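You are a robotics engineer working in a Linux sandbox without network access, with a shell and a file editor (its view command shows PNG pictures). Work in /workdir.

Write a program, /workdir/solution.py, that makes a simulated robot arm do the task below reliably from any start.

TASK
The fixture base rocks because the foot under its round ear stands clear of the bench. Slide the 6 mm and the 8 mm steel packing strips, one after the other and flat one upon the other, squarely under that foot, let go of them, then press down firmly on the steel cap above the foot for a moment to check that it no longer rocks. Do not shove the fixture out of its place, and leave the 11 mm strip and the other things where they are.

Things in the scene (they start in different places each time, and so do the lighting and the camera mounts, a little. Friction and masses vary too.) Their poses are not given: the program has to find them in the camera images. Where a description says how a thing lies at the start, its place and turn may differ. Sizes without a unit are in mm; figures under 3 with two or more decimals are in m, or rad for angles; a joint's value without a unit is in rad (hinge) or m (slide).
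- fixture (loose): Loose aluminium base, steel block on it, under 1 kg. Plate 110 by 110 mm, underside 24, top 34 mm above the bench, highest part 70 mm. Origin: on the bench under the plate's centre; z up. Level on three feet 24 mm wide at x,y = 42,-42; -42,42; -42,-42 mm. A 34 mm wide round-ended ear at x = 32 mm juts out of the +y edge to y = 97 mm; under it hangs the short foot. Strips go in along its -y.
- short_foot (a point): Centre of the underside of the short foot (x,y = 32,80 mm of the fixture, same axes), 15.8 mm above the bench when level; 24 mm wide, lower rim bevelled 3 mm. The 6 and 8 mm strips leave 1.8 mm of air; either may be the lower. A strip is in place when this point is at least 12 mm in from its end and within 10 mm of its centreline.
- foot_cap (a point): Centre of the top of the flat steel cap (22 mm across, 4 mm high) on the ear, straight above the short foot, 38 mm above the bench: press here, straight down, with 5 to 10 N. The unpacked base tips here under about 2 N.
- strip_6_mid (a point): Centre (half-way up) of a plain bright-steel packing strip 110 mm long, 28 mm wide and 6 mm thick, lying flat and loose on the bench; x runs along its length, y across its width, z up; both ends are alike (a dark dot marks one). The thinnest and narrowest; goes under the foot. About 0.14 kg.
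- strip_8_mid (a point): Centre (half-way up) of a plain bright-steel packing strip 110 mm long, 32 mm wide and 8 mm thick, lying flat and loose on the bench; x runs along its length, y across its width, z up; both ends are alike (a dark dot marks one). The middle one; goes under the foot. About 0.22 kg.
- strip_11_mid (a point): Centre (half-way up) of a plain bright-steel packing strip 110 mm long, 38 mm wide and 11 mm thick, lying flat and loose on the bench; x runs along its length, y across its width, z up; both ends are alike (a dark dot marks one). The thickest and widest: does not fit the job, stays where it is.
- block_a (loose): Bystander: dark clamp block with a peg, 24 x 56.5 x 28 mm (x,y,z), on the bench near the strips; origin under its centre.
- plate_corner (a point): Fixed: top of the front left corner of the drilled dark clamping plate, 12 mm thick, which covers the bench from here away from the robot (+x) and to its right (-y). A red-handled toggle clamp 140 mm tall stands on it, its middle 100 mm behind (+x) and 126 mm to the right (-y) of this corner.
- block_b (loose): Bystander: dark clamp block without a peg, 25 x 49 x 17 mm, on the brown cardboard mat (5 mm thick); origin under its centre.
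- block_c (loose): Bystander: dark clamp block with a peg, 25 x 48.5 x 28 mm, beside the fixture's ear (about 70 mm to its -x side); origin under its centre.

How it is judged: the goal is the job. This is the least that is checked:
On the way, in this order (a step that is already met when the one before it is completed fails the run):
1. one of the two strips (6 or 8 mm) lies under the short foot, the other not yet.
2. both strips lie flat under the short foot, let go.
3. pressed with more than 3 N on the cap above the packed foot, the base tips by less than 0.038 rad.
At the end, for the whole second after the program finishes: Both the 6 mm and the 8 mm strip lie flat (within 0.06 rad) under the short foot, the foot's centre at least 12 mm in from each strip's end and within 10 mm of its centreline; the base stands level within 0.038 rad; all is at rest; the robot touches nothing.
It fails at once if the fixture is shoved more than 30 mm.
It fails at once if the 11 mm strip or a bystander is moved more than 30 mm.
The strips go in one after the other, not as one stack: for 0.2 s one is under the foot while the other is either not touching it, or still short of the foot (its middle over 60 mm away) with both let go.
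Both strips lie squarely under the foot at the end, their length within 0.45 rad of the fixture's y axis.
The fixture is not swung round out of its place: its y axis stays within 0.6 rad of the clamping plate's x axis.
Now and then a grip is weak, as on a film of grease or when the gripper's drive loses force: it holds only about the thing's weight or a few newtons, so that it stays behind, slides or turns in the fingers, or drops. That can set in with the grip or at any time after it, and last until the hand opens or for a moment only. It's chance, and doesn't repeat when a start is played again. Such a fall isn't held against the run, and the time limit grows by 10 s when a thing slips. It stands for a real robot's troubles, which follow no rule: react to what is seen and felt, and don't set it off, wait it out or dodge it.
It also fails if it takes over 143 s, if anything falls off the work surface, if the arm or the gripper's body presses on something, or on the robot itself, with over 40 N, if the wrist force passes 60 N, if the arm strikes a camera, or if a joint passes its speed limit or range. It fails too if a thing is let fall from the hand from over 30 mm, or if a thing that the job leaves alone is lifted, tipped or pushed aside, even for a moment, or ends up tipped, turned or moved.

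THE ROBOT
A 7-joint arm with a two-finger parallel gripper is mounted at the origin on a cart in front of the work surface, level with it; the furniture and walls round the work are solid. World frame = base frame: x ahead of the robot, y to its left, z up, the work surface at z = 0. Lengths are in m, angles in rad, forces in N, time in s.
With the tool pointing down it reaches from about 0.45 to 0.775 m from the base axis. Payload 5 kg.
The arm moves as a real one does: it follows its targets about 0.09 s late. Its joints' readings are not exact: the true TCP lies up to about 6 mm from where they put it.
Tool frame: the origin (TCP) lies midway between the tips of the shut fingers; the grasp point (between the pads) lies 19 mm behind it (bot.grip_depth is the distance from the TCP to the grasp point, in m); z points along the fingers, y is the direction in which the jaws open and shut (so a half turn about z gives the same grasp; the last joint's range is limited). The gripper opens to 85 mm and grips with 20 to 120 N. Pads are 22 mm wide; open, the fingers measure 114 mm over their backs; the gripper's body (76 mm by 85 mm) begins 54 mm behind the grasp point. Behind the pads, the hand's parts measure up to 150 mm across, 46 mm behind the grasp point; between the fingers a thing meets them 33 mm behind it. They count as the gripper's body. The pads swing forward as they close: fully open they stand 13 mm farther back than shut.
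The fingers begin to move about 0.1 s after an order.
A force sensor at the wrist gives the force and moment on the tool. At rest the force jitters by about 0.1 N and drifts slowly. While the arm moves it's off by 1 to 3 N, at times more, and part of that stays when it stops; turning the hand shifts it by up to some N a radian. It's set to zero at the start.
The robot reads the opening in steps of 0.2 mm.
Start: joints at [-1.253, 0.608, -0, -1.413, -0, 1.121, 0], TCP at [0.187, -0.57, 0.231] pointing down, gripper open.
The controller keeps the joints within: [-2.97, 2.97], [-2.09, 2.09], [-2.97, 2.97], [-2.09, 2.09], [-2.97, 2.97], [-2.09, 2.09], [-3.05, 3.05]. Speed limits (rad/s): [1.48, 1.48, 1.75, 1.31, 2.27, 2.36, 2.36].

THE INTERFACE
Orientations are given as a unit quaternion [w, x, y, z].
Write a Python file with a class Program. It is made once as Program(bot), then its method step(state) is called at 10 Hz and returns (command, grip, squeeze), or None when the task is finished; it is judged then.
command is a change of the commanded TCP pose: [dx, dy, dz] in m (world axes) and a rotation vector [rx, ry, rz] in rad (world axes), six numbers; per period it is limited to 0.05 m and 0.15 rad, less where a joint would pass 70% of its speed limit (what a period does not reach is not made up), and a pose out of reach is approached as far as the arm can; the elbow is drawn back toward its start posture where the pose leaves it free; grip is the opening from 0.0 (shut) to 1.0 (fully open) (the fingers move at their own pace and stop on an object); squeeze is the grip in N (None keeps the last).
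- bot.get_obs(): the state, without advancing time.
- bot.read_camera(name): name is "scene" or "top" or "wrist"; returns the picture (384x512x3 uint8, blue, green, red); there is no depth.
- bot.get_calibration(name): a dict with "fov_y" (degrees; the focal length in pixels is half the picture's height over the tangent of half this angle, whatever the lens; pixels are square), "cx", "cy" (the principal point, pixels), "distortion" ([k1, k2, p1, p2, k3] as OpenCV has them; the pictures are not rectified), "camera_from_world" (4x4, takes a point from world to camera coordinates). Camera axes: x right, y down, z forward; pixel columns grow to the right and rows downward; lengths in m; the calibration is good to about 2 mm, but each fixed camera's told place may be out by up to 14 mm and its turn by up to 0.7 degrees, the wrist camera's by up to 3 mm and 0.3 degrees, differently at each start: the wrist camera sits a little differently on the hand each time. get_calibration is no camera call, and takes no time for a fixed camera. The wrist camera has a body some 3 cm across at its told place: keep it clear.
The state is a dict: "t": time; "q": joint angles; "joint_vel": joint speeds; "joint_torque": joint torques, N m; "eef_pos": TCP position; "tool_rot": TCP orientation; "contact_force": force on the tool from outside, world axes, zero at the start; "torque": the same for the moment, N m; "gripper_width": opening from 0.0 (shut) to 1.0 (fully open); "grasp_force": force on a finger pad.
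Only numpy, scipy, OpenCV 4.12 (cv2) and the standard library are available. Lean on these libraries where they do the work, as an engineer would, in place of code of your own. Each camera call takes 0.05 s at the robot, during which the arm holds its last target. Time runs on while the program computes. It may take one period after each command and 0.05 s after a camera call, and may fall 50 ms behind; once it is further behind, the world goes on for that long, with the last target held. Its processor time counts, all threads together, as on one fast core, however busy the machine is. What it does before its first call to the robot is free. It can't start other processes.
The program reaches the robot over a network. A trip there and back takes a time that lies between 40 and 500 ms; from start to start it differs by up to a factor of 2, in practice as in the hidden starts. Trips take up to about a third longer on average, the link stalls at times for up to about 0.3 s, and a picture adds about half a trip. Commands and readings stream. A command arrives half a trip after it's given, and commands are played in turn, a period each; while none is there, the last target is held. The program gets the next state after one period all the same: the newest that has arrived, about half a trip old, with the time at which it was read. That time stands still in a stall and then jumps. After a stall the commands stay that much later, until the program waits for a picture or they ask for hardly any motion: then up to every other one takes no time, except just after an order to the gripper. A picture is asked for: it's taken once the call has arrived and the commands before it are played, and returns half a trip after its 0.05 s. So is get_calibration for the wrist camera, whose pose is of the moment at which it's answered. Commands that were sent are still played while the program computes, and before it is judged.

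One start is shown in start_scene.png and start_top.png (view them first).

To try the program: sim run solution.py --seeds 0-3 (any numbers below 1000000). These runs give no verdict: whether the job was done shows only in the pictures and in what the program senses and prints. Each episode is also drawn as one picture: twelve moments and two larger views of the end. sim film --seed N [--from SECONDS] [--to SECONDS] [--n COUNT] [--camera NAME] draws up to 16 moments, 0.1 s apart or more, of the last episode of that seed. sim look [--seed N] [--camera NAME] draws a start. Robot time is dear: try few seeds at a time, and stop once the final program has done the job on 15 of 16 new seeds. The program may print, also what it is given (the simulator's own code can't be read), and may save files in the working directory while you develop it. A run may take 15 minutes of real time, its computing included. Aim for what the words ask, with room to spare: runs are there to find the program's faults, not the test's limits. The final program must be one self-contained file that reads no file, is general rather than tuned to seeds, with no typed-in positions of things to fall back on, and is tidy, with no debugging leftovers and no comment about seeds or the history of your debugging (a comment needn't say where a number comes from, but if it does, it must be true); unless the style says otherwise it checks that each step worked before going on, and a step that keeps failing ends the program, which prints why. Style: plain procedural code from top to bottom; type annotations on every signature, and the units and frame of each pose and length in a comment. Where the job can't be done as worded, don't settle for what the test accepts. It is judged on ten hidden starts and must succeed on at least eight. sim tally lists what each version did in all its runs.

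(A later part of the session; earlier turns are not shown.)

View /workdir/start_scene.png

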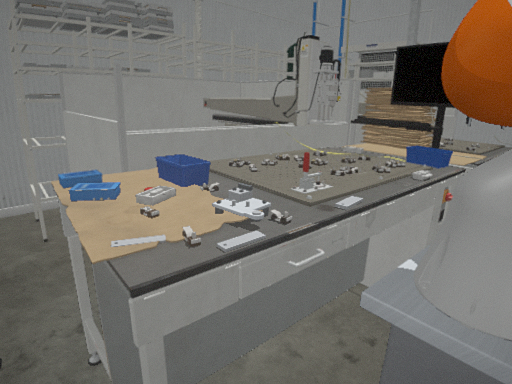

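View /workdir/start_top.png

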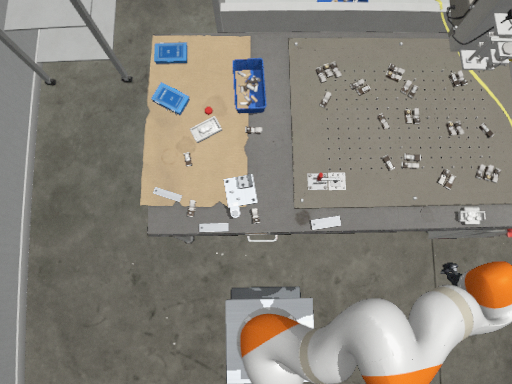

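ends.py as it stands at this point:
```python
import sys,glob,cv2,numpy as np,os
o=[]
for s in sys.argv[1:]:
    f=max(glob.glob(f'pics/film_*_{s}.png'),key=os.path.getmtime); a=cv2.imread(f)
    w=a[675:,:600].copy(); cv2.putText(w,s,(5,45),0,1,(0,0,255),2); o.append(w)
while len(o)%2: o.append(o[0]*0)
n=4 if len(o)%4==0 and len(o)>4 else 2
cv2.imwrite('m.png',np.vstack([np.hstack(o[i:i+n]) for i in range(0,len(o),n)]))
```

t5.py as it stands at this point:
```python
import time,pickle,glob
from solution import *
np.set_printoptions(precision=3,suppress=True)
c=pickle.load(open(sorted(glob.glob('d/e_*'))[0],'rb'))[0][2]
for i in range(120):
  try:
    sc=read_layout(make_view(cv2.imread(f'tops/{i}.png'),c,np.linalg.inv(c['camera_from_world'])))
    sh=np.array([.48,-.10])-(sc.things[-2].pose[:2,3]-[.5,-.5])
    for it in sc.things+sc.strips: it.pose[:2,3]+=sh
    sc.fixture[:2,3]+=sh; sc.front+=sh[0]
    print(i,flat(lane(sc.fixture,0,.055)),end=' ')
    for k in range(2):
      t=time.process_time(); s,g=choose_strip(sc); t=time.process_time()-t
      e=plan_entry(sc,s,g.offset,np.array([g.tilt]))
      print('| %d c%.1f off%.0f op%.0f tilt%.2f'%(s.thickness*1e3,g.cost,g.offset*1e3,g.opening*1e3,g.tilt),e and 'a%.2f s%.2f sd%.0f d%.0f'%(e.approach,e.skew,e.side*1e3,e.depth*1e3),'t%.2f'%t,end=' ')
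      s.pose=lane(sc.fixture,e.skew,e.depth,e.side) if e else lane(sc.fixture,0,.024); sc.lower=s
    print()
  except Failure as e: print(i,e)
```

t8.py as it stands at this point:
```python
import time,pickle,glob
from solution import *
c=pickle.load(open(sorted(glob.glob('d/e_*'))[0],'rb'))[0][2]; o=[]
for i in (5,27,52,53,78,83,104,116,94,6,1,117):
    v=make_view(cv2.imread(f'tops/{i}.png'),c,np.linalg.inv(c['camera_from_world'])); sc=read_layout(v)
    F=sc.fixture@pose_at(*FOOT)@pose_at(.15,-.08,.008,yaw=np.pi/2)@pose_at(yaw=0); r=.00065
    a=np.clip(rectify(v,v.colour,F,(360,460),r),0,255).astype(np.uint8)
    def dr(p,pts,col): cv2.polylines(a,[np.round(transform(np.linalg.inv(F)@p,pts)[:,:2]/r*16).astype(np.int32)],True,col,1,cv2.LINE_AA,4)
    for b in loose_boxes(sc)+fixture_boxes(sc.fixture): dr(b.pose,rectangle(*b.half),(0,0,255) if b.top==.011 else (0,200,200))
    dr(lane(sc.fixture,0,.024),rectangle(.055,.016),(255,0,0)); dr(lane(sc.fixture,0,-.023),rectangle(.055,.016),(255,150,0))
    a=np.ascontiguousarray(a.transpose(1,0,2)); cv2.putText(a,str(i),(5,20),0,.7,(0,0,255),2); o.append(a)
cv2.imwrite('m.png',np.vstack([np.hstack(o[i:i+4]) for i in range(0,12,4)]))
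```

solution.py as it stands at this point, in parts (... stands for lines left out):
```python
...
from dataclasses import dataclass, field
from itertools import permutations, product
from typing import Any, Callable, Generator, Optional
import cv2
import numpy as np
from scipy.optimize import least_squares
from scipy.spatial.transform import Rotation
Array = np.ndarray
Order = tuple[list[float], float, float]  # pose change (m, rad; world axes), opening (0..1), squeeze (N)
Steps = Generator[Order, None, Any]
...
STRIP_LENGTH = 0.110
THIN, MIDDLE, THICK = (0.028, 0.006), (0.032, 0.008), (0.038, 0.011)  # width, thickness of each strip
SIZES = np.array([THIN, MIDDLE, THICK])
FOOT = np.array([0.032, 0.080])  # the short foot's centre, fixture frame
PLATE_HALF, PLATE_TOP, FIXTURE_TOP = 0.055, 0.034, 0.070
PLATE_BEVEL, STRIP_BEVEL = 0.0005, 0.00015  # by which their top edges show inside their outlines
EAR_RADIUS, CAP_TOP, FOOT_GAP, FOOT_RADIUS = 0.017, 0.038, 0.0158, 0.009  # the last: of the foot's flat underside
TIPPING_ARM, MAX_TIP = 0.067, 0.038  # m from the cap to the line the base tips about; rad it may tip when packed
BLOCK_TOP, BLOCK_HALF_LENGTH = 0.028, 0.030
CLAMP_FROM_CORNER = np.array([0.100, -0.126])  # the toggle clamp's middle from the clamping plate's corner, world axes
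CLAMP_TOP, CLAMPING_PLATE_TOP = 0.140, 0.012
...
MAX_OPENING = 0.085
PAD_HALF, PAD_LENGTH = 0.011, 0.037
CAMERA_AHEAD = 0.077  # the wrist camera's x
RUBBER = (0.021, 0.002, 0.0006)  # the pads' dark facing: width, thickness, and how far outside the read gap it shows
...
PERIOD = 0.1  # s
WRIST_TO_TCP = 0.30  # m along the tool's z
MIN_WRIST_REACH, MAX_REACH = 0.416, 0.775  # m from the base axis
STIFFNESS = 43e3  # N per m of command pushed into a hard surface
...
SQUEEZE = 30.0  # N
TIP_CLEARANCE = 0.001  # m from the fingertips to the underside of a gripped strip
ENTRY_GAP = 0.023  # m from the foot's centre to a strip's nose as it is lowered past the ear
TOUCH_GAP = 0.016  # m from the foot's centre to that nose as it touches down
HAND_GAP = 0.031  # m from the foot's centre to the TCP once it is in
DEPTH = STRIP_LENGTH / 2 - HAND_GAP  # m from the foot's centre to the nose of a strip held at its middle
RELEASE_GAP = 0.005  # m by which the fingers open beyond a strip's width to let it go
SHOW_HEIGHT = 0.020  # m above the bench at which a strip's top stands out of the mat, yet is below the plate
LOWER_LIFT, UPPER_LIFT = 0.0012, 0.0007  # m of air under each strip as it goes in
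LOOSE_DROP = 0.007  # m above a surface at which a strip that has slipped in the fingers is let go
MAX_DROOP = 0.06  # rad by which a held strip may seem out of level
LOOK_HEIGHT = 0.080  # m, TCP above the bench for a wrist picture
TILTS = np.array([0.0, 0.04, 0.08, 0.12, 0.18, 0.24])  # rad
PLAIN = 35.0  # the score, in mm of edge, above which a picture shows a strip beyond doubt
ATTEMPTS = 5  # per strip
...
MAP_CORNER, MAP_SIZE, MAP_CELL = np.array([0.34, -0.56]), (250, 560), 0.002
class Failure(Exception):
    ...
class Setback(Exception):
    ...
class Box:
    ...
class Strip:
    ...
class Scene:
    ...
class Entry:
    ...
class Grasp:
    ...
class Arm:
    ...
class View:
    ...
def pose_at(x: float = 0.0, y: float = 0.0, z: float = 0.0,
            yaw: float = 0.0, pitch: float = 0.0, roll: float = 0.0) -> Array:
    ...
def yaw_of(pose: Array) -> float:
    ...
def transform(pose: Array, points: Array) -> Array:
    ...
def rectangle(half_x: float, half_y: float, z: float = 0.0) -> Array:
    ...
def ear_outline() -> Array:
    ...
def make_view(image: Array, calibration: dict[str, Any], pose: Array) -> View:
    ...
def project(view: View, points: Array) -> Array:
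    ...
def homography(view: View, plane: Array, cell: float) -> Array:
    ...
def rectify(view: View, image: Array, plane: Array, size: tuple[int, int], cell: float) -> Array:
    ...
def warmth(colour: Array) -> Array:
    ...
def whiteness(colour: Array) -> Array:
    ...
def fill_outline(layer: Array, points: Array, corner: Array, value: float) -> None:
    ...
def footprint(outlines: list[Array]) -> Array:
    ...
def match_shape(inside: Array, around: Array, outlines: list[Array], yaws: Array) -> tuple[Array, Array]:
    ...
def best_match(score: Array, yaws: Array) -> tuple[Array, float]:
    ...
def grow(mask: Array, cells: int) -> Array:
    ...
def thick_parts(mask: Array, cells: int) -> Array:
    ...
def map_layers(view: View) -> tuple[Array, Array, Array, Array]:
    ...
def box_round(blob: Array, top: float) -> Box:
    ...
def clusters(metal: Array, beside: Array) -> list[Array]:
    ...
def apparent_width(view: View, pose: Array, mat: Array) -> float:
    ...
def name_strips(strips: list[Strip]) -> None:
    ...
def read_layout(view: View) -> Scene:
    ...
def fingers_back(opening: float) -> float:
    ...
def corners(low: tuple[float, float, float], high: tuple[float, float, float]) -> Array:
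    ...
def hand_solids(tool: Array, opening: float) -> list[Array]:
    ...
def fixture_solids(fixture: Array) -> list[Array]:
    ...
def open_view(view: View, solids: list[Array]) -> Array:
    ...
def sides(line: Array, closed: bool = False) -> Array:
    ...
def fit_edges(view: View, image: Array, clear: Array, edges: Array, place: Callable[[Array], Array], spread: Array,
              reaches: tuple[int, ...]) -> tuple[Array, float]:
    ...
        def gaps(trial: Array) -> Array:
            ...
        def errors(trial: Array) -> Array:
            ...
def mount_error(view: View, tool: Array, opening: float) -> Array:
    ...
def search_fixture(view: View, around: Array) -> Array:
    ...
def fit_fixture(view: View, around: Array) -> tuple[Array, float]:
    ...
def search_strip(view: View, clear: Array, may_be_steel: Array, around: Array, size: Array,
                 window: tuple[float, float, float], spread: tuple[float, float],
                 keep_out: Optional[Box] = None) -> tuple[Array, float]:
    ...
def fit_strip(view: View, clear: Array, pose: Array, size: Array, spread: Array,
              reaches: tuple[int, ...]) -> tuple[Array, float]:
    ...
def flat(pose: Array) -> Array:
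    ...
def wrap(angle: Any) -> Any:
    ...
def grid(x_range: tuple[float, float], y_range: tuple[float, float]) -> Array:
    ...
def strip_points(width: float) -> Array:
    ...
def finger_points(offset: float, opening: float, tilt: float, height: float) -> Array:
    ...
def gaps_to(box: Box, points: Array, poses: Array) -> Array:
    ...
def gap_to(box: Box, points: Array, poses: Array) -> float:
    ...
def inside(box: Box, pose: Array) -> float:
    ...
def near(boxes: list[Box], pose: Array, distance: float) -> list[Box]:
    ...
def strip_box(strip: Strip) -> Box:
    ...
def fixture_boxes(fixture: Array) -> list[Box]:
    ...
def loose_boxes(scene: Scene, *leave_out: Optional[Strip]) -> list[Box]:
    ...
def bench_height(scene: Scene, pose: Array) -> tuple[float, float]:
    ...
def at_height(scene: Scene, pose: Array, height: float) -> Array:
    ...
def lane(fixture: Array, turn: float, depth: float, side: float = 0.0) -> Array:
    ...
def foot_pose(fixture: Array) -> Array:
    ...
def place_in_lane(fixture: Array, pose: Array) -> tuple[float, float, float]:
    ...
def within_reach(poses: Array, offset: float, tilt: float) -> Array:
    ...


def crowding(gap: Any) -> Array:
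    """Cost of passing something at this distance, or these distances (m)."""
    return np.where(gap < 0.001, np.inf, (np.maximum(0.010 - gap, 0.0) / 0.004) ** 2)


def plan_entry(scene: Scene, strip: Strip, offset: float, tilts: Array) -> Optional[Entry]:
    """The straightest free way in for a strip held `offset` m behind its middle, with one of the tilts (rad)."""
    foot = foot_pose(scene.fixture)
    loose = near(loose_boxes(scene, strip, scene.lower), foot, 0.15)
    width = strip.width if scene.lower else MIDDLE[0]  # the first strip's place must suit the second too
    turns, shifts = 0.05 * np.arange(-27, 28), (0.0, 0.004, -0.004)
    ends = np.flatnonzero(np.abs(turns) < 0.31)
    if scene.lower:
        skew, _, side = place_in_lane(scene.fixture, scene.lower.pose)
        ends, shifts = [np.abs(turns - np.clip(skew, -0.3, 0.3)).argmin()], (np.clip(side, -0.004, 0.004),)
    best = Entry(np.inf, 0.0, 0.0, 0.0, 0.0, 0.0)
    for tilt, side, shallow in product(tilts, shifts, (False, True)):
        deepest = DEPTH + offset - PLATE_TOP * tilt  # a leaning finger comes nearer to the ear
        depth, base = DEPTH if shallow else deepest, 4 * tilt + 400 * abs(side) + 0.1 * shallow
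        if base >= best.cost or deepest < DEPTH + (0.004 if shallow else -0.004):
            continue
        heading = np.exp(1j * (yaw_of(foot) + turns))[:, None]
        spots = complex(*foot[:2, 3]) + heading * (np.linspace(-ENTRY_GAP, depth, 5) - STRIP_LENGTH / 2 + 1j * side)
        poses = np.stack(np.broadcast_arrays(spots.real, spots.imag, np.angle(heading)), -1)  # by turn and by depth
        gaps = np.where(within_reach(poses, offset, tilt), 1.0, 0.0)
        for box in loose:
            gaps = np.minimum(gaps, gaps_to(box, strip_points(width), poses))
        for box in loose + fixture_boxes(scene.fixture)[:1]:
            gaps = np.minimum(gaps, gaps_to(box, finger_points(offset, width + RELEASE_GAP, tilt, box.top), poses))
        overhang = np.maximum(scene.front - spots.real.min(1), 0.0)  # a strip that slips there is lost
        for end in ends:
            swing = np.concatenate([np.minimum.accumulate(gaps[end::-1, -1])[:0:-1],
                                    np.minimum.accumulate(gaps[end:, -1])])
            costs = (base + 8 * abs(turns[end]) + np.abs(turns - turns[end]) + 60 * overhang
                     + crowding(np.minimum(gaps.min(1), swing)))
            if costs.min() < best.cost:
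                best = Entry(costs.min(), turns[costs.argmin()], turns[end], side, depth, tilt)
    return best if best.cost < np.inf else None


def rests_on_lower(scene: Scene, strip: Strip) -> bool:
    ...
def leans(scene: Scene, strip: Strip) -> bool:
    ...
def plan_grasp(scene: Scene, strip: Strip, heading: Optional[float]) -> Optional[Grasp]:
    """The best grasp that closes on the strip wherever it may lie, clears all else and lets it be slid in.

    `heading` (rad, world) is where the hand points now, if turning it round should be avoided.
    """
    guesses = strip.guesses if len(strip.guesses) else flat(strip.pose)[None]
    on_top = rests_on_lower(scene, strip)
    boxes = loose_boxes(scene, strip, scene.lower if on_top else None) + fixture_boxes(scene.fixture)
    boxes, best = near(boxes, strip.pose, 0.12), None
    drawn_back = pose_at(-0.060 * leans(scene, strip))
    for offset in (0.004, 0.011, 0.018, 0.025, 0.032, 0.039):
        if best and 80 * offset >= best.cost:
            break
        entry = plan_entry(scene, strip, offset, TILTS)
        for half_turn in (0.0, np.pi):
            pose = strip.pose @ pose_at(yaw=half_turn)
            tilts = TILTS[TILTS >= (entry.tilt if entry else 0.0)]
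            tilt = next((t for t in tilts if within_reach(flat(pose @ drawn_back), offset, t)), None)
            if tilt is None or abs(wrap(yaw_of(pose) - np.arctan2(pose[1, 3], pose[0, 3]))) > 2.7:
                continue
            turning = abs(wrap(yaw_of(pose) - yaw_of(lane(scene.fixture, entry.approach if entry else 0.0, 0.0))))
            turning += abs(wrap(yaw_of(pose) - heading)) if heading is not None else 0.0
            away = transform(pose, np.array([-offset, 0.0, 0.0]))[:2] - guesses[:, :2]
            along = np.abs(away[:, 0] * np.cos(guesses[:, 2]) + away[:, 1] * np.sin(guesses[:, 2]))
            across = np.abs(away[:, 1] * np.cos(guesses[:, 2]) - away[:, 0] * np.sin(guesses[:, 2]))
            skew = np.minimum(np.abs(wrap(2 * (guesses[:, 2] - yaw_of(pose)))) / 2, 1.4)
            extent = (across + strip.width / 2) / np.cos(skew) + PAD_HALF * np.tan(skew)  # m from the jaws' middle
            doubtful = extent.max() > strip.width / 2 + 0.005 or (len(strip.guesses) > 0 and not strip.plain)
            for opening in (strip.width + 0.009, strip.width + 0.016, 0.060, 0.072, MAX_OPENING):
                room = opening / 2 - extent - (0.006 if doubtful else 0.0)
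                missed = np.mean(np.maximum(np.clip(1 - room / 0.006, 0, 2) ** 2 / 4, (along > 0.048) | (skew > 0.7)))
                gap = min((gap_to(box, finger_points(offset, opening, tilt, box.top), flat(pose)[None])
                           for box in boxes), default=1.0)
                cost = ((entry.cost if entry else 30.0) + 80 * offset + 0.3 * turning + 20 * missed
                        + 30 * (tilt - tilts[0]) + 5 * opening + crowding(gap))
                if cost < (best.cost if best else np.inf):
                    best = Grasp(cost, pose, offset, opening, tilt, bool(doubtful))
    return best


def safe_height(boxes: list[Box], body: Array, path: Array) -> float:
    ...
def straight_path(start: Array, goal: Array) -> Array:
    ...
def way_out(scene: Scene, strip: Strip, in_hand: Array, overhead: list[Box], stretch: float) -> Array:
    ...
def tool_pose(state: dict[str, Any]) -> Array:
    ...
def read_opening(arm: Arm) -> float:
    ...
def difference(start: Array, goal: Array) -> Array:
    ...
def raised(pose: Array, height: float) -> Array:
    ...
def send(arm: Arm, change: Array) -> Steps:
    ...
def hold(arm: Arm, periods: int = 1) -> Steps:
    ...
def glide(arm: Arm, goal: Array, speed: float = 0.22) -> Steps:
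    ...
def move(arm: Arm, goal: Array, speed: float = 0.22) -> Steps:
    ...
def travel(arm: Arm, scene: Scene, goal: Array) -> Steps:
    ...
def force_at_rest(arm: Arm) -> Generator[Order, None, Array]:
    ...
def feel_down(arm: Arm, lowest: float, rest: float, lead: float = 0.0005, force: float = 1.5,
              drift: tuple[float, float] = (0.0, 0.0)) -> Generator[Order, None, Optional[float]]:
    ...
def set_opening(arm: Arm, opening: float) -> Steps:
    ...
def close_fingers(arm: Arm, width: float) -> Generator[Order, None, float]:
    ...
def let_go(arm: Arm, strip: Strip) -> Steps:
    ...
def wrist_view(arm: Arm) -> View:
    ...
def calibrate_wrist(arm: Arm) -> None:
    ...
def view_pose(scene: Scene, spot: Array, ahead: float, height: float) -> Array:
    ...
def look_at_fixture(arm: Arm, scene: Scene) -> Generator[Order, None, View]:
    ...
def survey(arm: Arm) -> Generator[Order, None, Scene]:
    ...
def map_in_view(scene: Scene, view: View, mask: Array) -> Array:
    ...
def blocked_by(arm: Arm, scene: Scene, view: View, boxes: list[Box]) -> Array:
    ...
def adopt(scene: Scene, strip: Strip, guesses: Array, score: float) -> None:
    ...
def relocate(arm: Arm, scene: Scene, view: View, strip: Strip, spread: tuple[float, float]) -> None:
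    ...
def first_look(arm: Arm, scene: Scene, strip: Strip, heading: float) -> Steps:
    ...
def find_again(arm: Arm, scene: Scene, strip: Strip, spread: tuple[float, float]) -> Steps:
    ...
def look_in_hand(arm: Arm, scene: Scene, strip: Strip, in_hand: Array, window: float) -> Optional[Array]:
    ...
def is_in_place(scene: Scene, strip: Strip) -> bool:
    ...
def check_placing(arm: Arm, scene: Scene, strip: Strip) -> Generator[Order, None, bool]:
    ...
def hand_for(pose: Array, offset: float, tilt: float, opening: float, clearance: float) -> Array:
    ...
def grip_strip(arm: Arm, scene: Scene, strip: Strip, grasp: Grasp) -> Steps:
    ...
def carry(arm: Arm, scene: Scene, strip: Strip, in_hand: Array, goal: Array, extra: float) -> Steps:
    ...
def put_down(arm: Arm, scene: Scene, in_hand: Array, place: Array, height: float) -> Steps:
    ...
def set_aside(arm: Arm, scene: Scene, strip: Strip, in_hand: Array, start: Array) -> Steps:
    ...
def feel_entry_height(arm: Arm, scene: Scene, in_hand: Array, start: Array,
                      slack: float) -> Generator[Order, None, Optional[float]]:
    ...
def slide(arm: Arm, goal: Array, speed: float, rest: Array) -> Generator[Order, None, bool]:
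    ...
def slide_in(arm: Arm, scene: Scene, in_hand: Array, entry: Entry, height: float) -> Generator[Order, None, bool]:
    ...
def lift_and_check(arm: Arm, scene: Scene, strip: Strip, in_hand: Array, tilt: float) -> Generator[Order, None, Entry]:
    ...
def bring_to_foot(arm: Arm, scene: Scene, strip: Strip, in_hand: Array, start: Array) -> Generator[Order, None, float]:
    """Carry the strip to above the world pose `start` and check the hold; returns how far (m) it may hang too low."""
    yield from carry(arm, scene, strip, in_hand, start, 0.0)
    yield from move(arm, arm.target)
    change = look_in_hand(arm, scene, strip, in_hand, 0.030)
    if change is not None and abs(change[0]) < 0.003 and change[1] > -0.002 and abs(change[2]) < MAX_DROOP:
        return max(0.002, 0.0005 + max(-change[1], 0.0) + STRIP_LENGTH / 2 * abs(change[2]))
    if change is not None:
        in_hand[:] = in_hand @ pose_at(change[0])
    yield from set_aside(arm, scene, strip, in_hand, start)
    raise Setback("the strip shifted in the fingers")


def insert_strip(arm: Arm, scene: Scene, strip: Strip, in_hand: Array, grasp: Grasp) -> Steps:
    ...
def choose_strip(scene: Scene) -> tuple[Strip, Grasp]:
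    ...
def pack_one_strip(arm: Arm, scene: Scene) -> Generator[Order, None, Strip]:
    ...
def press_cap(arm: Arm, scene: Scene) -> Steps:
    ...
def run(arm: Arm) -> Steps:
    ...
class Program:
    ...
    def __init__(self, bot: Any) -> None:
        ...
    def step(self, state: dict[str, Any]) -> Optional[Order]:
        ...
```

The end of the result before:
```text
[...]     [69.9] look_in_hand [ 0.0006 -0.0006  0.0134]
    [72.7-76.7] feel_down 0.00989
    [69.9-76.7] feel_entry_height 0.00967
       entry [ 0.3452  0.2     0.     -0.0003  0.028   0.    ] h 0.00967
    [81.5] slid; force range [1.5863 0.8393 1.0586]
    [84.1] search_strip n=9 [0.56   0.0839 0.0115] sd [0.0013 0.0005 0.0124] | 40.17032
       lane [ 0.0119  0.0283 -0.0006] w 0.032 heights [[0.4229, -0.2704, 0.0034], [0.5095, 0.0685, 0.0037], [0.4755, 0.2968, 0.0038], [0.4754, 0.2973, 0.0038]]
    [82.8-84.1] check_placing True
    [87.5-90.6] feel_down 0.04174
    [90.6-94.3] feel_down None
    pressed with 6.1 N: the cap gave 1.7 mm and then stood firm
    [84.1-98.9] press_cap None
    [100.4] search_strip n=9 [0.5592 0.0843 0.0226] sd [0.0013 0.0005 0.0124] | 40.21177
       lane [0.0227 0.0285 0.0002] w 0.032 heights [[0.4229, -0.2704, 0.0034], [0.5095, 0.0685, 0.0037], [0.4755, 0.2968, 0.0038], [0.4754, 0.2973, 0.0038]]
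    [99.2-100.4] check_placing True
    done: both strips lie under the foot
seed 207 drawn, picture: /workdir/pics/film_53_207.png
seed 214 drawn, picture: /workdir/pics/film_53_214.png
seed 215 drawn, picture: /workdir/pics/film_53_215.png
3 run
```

```bash
cd /workdir && sed -i 's/and change\[1\] > -0.002 and/and change[1] > -0.003 and/' solution.py && grep -n "change\[1\] > -0.003" solution.py; awk 'length>120{print FNR}' solution.py; sim run solution.py --seeds 220-223 | grep -v drawn;  python3 ends.py 220 221 222 223
```

View /workdir/m.png

```text
1308:    if change is not None and abs(change[0]) < 0.003 and change[1] > -0.003 and abs(change[2]) < MAX_DROOP:
seed 220: ran (95.3 s, 0.92 s of it while the program computed)
  peaks (forces smoothed over 0.04 s; joint_speed as a share of its limit): {'wrist_N': 21.06, 'joint_speed': 0.7}
  printed:
    pressed with 6.4 N: the cap gave 1.7 mm and then stood firm
    done: both strips lie under the foot
seed 221: ran (86.18 s, 1.93 s of it while the program computed)
  peaks (forces smoothed over 0.04 s; joint_speed as a share of its limit): {'wrist_N': 20.26, 'joint_speed': 0.68}
  printed:
    pressed with 6.4 N: the cap gave 1.6 mm and then stood firm
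    done: both strips lie under the foot
seed 222: ran (74.63 s, 0.95 s of it while the program computed)
  peaks (forces smoothed over 0.04 s; joint_speed as a share of its limit): {'wrist_N': 20.65, 'joint_speed': 0.69}
  printed:
    pressed with 6.5 N: the cap gave 1.7 mm and then stood firm
    done: both strips lie under the foot
seed 223: ran (14.43 s, 2.44 s of it while the program computed)
  peaks (forces smoothed over 0.04 s; joint_speed as a share of its limit): {'wrist_N': 2.86, 'joint_speed': 0.47}
  printed:
    stopped: other things leave no way to slide the strip under the foot
4 run
```

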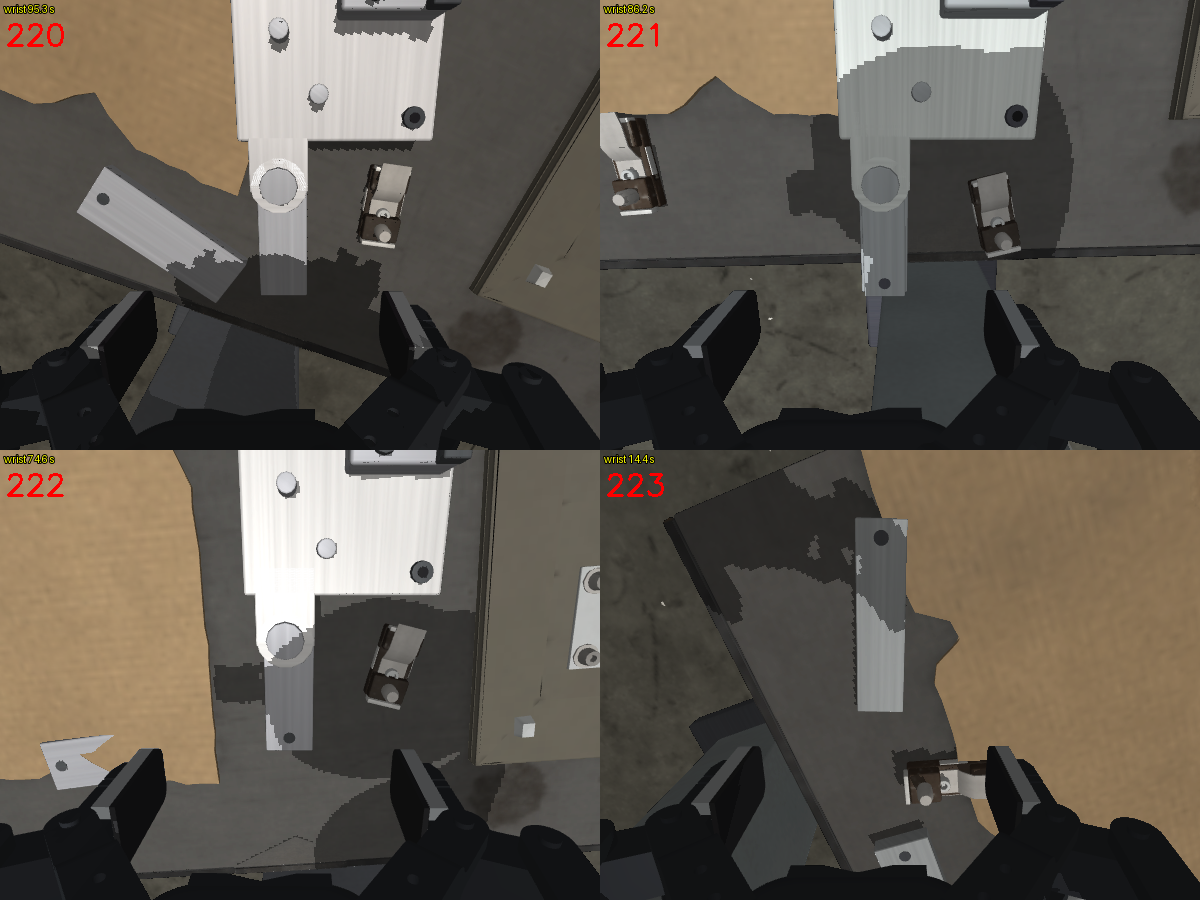

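```bash
cd /workdir && f=$(sim look --seed 223 --camera top | sed 's/picture: //'); cp $f top223.png; python3 t11.py top223.png; cp m.png m1.png; for i in $(seq 300 459); do f=$(sim look --seed $i --camera top | sed 's/picture: //'); mv $f tops/$i.png; done; for i in 205 211 213 223; do cp top$i.png tops/$i.png; done; sed 's/for i in range(120):/for i in [205,211,213,223]+list(range(300,460)):/' t5.py > t12.py; python3 t12.py > t12.txt; cut -c1-170 t12.txt | grep -i "None\|room\|fewer\|not in\|c[1-9][0-9]\.\|Error"
```

View /workdir/m1.png

```text
(384, 512, 3)
[0.464 0.36  1.091] 0.028 [ -0.  -4. -10.] [0.053 0.228 1.011]
[ 0.36  -0.172  1.451] 0.032 [-3. -1. -7.] [-0.094 -0.294  1.371]
[0.404 0.17  1.451] 0.038 [-9. -5. -1.] [-0.022  0.043  1.371]
205 [ 0.517  0.067 -0.24 ] | 6 c30.9 off4 op44 tilt0.00 None t0.81 | 8 c30.9 off4 op48 tilt0.00 None t0.14 
211 [ 0.466  0.112 -0.   ] | 6 c31.0 off4 op44 tilt0.00 None t0.97 | 8 c33.2 off32 op48 tilt0.00 None t0.14 
213 [ 0.519  0.087 -0.   ] | 6 c31.0 off4 op44 tilt0.00 None t1.29 | 8 c31.0 off4 op48 tilt0.00 None t0.14 
223 [0.491 0.117 0.08 ] | 6 c30.8 off4 op44 tilt0.00 None t1.05 | 8 c31.0 off4 op48 tilt0.00 None t0.16 
304 [ 0.478  0.1   -0.32 ] | 6 c30.9 off4 op44 tilt0.00 None t1.21 | 8 c31.2 off4 op41 tilt0.00 None t0.18 
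348 [0.49  0.073 0.08 ] | 6 c30.8 off4 op44 tilt0.00 None t0.95 | 8 c31.0 off4 op48 tilt0.00 None t0.14 
356 [ 0.562  0.072 -0.   ] | 6 c31.0 off4 op44 tilt0.00 None t0.86 | 8 c30.9 off4 op48 tilt0.00 None t0.14 
366 [0.489 0.104 0.56 ] | 6 c30.9 off4 op44 tilt0.00 None t0.94 | 8 c30.7 off4 op48 tilt0.00 None t0.13 
369 [ 0.51   0.111 -0.16 ] | 6 c30.9 off4 op44 tilt0.00 None t1.41 | 8 c31.0 off4 op48 tilt0.00 None t0.24 
371 [0.491 0.081 0.56 ] | 6 c30.8 off4 op44 tilt0.00 None t0.81 | 8 c31.3 off4 op48 tilt0.00 None t0.13 
415 the toggle clamp is not in the top picture
418 [ 0.569  0.07  -0.   ] | 6 c31.0 off4 op44 tilt0.00 None t1.04 | 8 c31.0 off4 op48 tilt0.00 None t0.17 
423 [0.463 0.099 0.32 ] | 6 c30.9 off4 op44 tilt0.00 None t1.04 | 8 c30.9 off4 op48 tilt0.00 None t0.17 
449 the toggle clamp is not in the top picture
455 fewer than three strips show in the top picture
```

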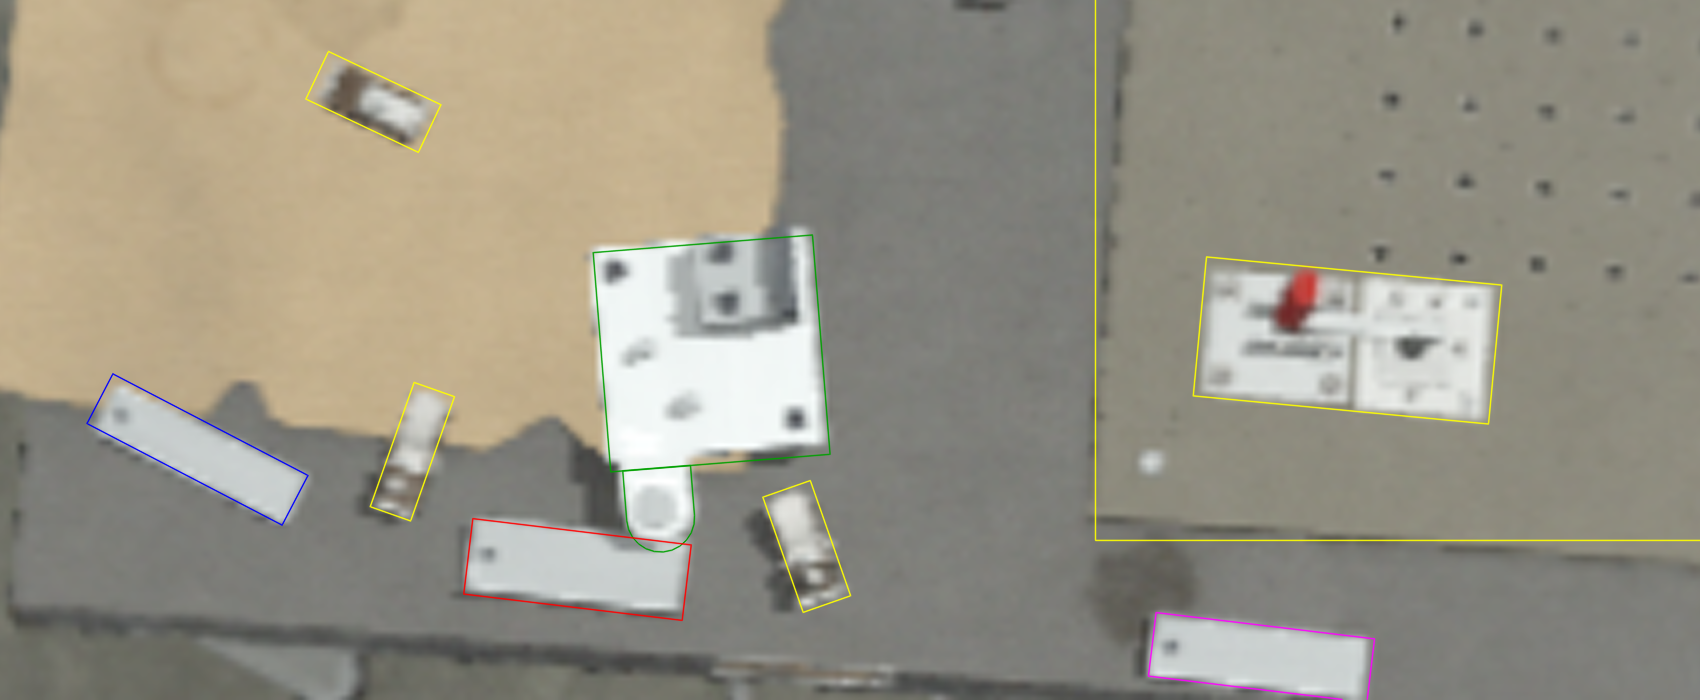

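```bash
cd /workdir && cat > t13.py <<'EOF'
import sys,pickle,glob
from solution import *
c=pickle.load(open(sorted(glob.glob('d/e_*'))[0],'rb'))[0][2]
K=float(sys.argv[1]); cols=int(sys.argv[2]); o=[]
for i in sys.argv[3:]:
    v=make_view(cv2.imread(f'tops/{i}.png'),c,np.linalg.inv(c['camera_from_world']))
    a=cv2.resize(np.clip(rectify(v,v.colour,pose_at(*MAP_CORNER,.008),MAP_SIZE,MAP_CELL),0,255).astype(np.uint8),None,fx=K,fy=K,interpolation=cv2.INTER_CUBIC)
    def dr(p,pts,col): cv2.polylines(a,[np.round((((transform(p,pts)[:,:2]-MAP_CORNER)/MAP_CELL+.5)*K-.5)*16).astype(np.int32)],True,col,1,cv2.LINE_AA,4)
    try:
        sc=read_layout(v)
        dr(sc.fixture,rectangle(.055,.055),(0,160,0));dr(sc.fixture,ear_outline(),(0,160,0))
        for s,col in zip(sorted(sc.strips,key=lambda s:s.width),[(255,0,0),(255,0,255),(0,0,255)]): dr(s.pose,rectangle(.055,s.width/2),col)
        for b in sc.things: dr(b.pose,rectangle(*b.half),(0,255,255))
    except Failure as e: print(i,e)
    a=np.ascontiguousarray(a.transpose(1,0,2)[::-1,::-1][int(60*K):,int(40*K):int(490*K)]); cv2.putText(a,i,(5,20),0,.7,(0,0,255),2); o.append(a)
while len(o)%cols: o.append(o[0]*0)
cv2.imwrite('m.png',np.vstack([np.hstack(o[i:i+cols]) for i in range(0,len(o),cols)]))
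EOF
python3 t13.py 1.5 3 304 348 356 366 369 371 418 423 415 449 455
```

View /workdir/m.png

```text
415 the toggle clamp is not in the top picture
449 the toggle clamp is not in the top picture
455 fewer than three strips show in the top picture
```

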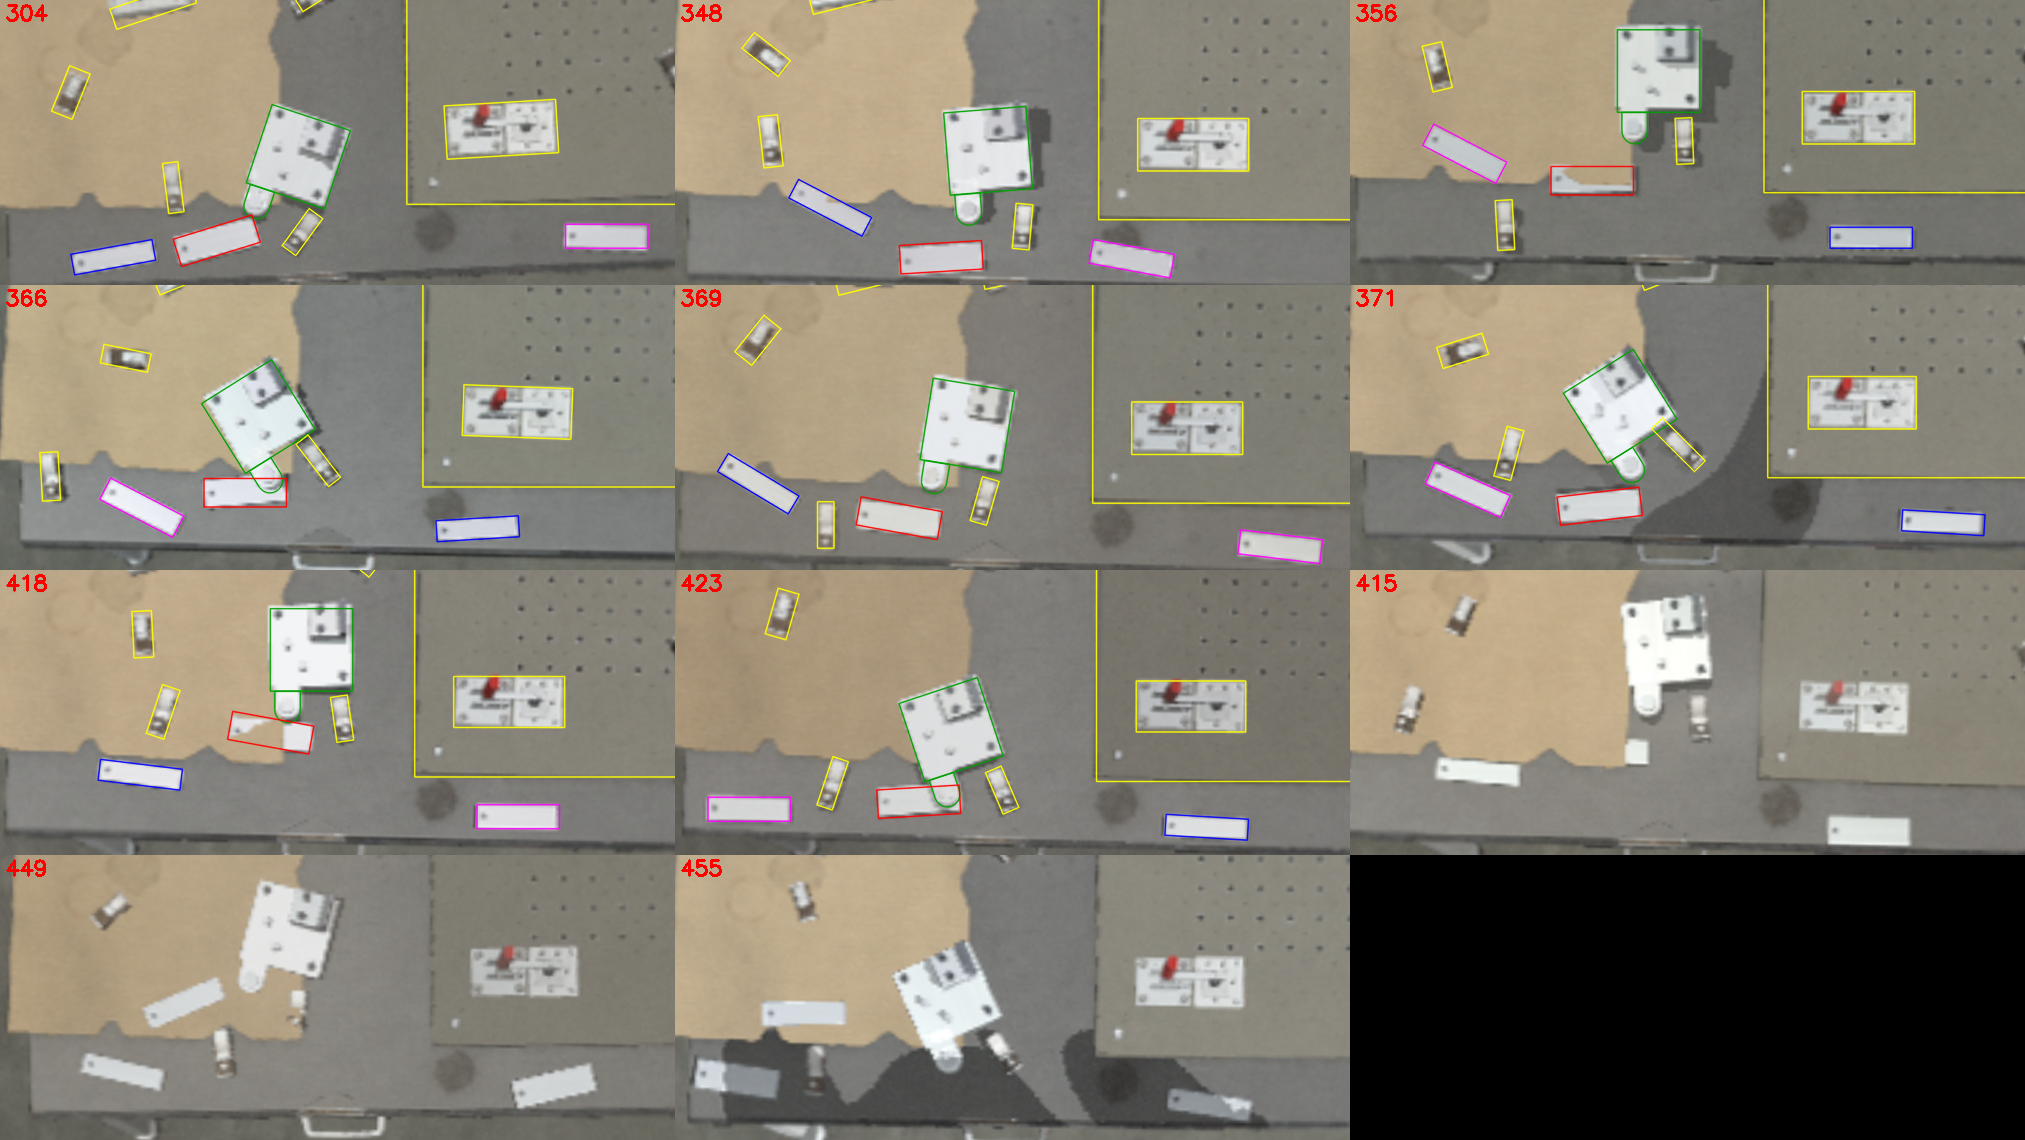

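```bash
cd /workdir && cat > t14.py <<'EOF'
import sys,pickle,glob,re
src=open('solution.py').read()
def run(name,s):
    G={'__name__':'x'}; sys.modules['x']=type(sys)('x'); exec(s,G); np=G['np']; cv2=G['cv2']
    c=pickle.load(open(sorted(glob.glob('d/e_*'))[0],'rb'))[0][2]
    print(name)
    for i in [53,116,205,211,213,223,304,348,356,366,369,371,418,423]:
        sc=G['read_layout'](G['make_view'](cv2.imread(f'tops/{i}.png'),c,np.linalg.inv(c['camera_from_world'])))
        sh=np.array([.48,-.10])-(sc.things[-2].pose[:2,3]-[.5,-.5])
        for it in sc.things+sc.strips: it.pose[:2,3]+=sh
        sc.fixture[:2,3]+=sh; sc.front+=sh[0]
        st=[x for x in sc.strips if x.width==.032][0]
        es=[(e.cost,o,e) for o in (.004,.011,.018,.025,.032,.039,.045) for e in [G['plan_entry'](sc,st,o,G['TILTS'])] if e]
        if es: c0,o,e=min(es,key=lambda x:x[0]); print('  ',i,o,np.round(list(vars(e).values()),3))
a=src.replace('np.abs(turns) < 0.31','np.abs(turns) < 0.41').replace('(0.0, 0.004, -0.004)','(0.0, 0.003,-0.003,0.006, -0.006)')
run('base',src); run('wide',a)
b=a.replace('finger_points(offset, width + RELEASE_GAP, tilt, box.top)','finger_points(offset, width + 0.002, tilt, box.top)')
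run('wide+thin',b)
run('thin+shallow',b.replace('DEPTH if shallow','0.018 if shallow').replace('0.05 * np.arange(-27, 28)','0.05 * np.arange(-32, 33)'))
EOF
python3 t14.py; cat > t15.py <<'EOF'
import sys,pickle,glob
from solution import *
c=pickle.load(open(sorted(glob.glob('d/e_*'))[0],'rb'))[0][2]
o=[]
for i in sys.argv[1:]:
    v=make_view(cv2.imread(f'tops/{i}.png'),c,np.linalg.inv(c['camera_from_world']))
    col=rectify(v,v.colour,pose_at(*MAP_CORNER,.008),MAP_SIZE,MAP_CELL); m=map_layers(v)
    b,g,r=cv2.split(col); print(i,'max r-g-(g-b)',np.sort((r-2*g+b).ravel())[[-1,-10,-40,-200,-1000]])
    a=np.dstack([m[0]*255,m[1]*80+m[2]*170,m[3]*255]).astype(np.uint8)
    o.append(np.hstack([x.transpose(1,0,2)[::-1,::-1] for x in (col.clip(0,255).astype(np.uint8),a)]))
cv2.imwrite('m.png',cv2.resize(np.vstack(o),None,fx=1.5,fy=1.5))
EOF
python3 t15.py 415 449 455 20
```

View /workdir/m.png

```text
base
wide
   356 0.045 [ 9.594e+00  3.500e-01  3.500e-01 -6.000e-03  2.400e-02  0.000e+00]
   371 0.018 [ 8.057e+00  4.000e-01  4.000e-01 -6.000e-03  2.400e-02  0.000e+00]
wide+thin
   356 0.045 [ 8.469e+00  3.500e-01  3.500e-01 -6.000e-03  2.400e-02  0.000e+00]
   371 0.018 [ 8.052e+00  4.500e-01  4.000e-01 -6.000e-03  2.400e-02  0.000e+00]
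thin+shallow
   356 0.045 [ 5.467e+00  4.000e-01  4.000e-01 -3.000e-03  1.800e-02  0.000e+00]
   371 0.011 [ 8.438e+00  4.000e-01  4.000e-01 -6.000e-03  1.800e-02  0.000e+00]
415 max r-g-(g-b) [153.29587   143.5815    139.70975    32.817123    5.4164658]
449 max r-g-(g-b) [115.13532    112.24798     83.757965    17.059334     0.35017395]
455 max r-g-(g-b) [136.91304   133.38583   131.39743    59.766815    3.5579796]
20 max r-g-(g-b) [133.19476   129.22122   126.237495   40.925316    3.0085144]
```

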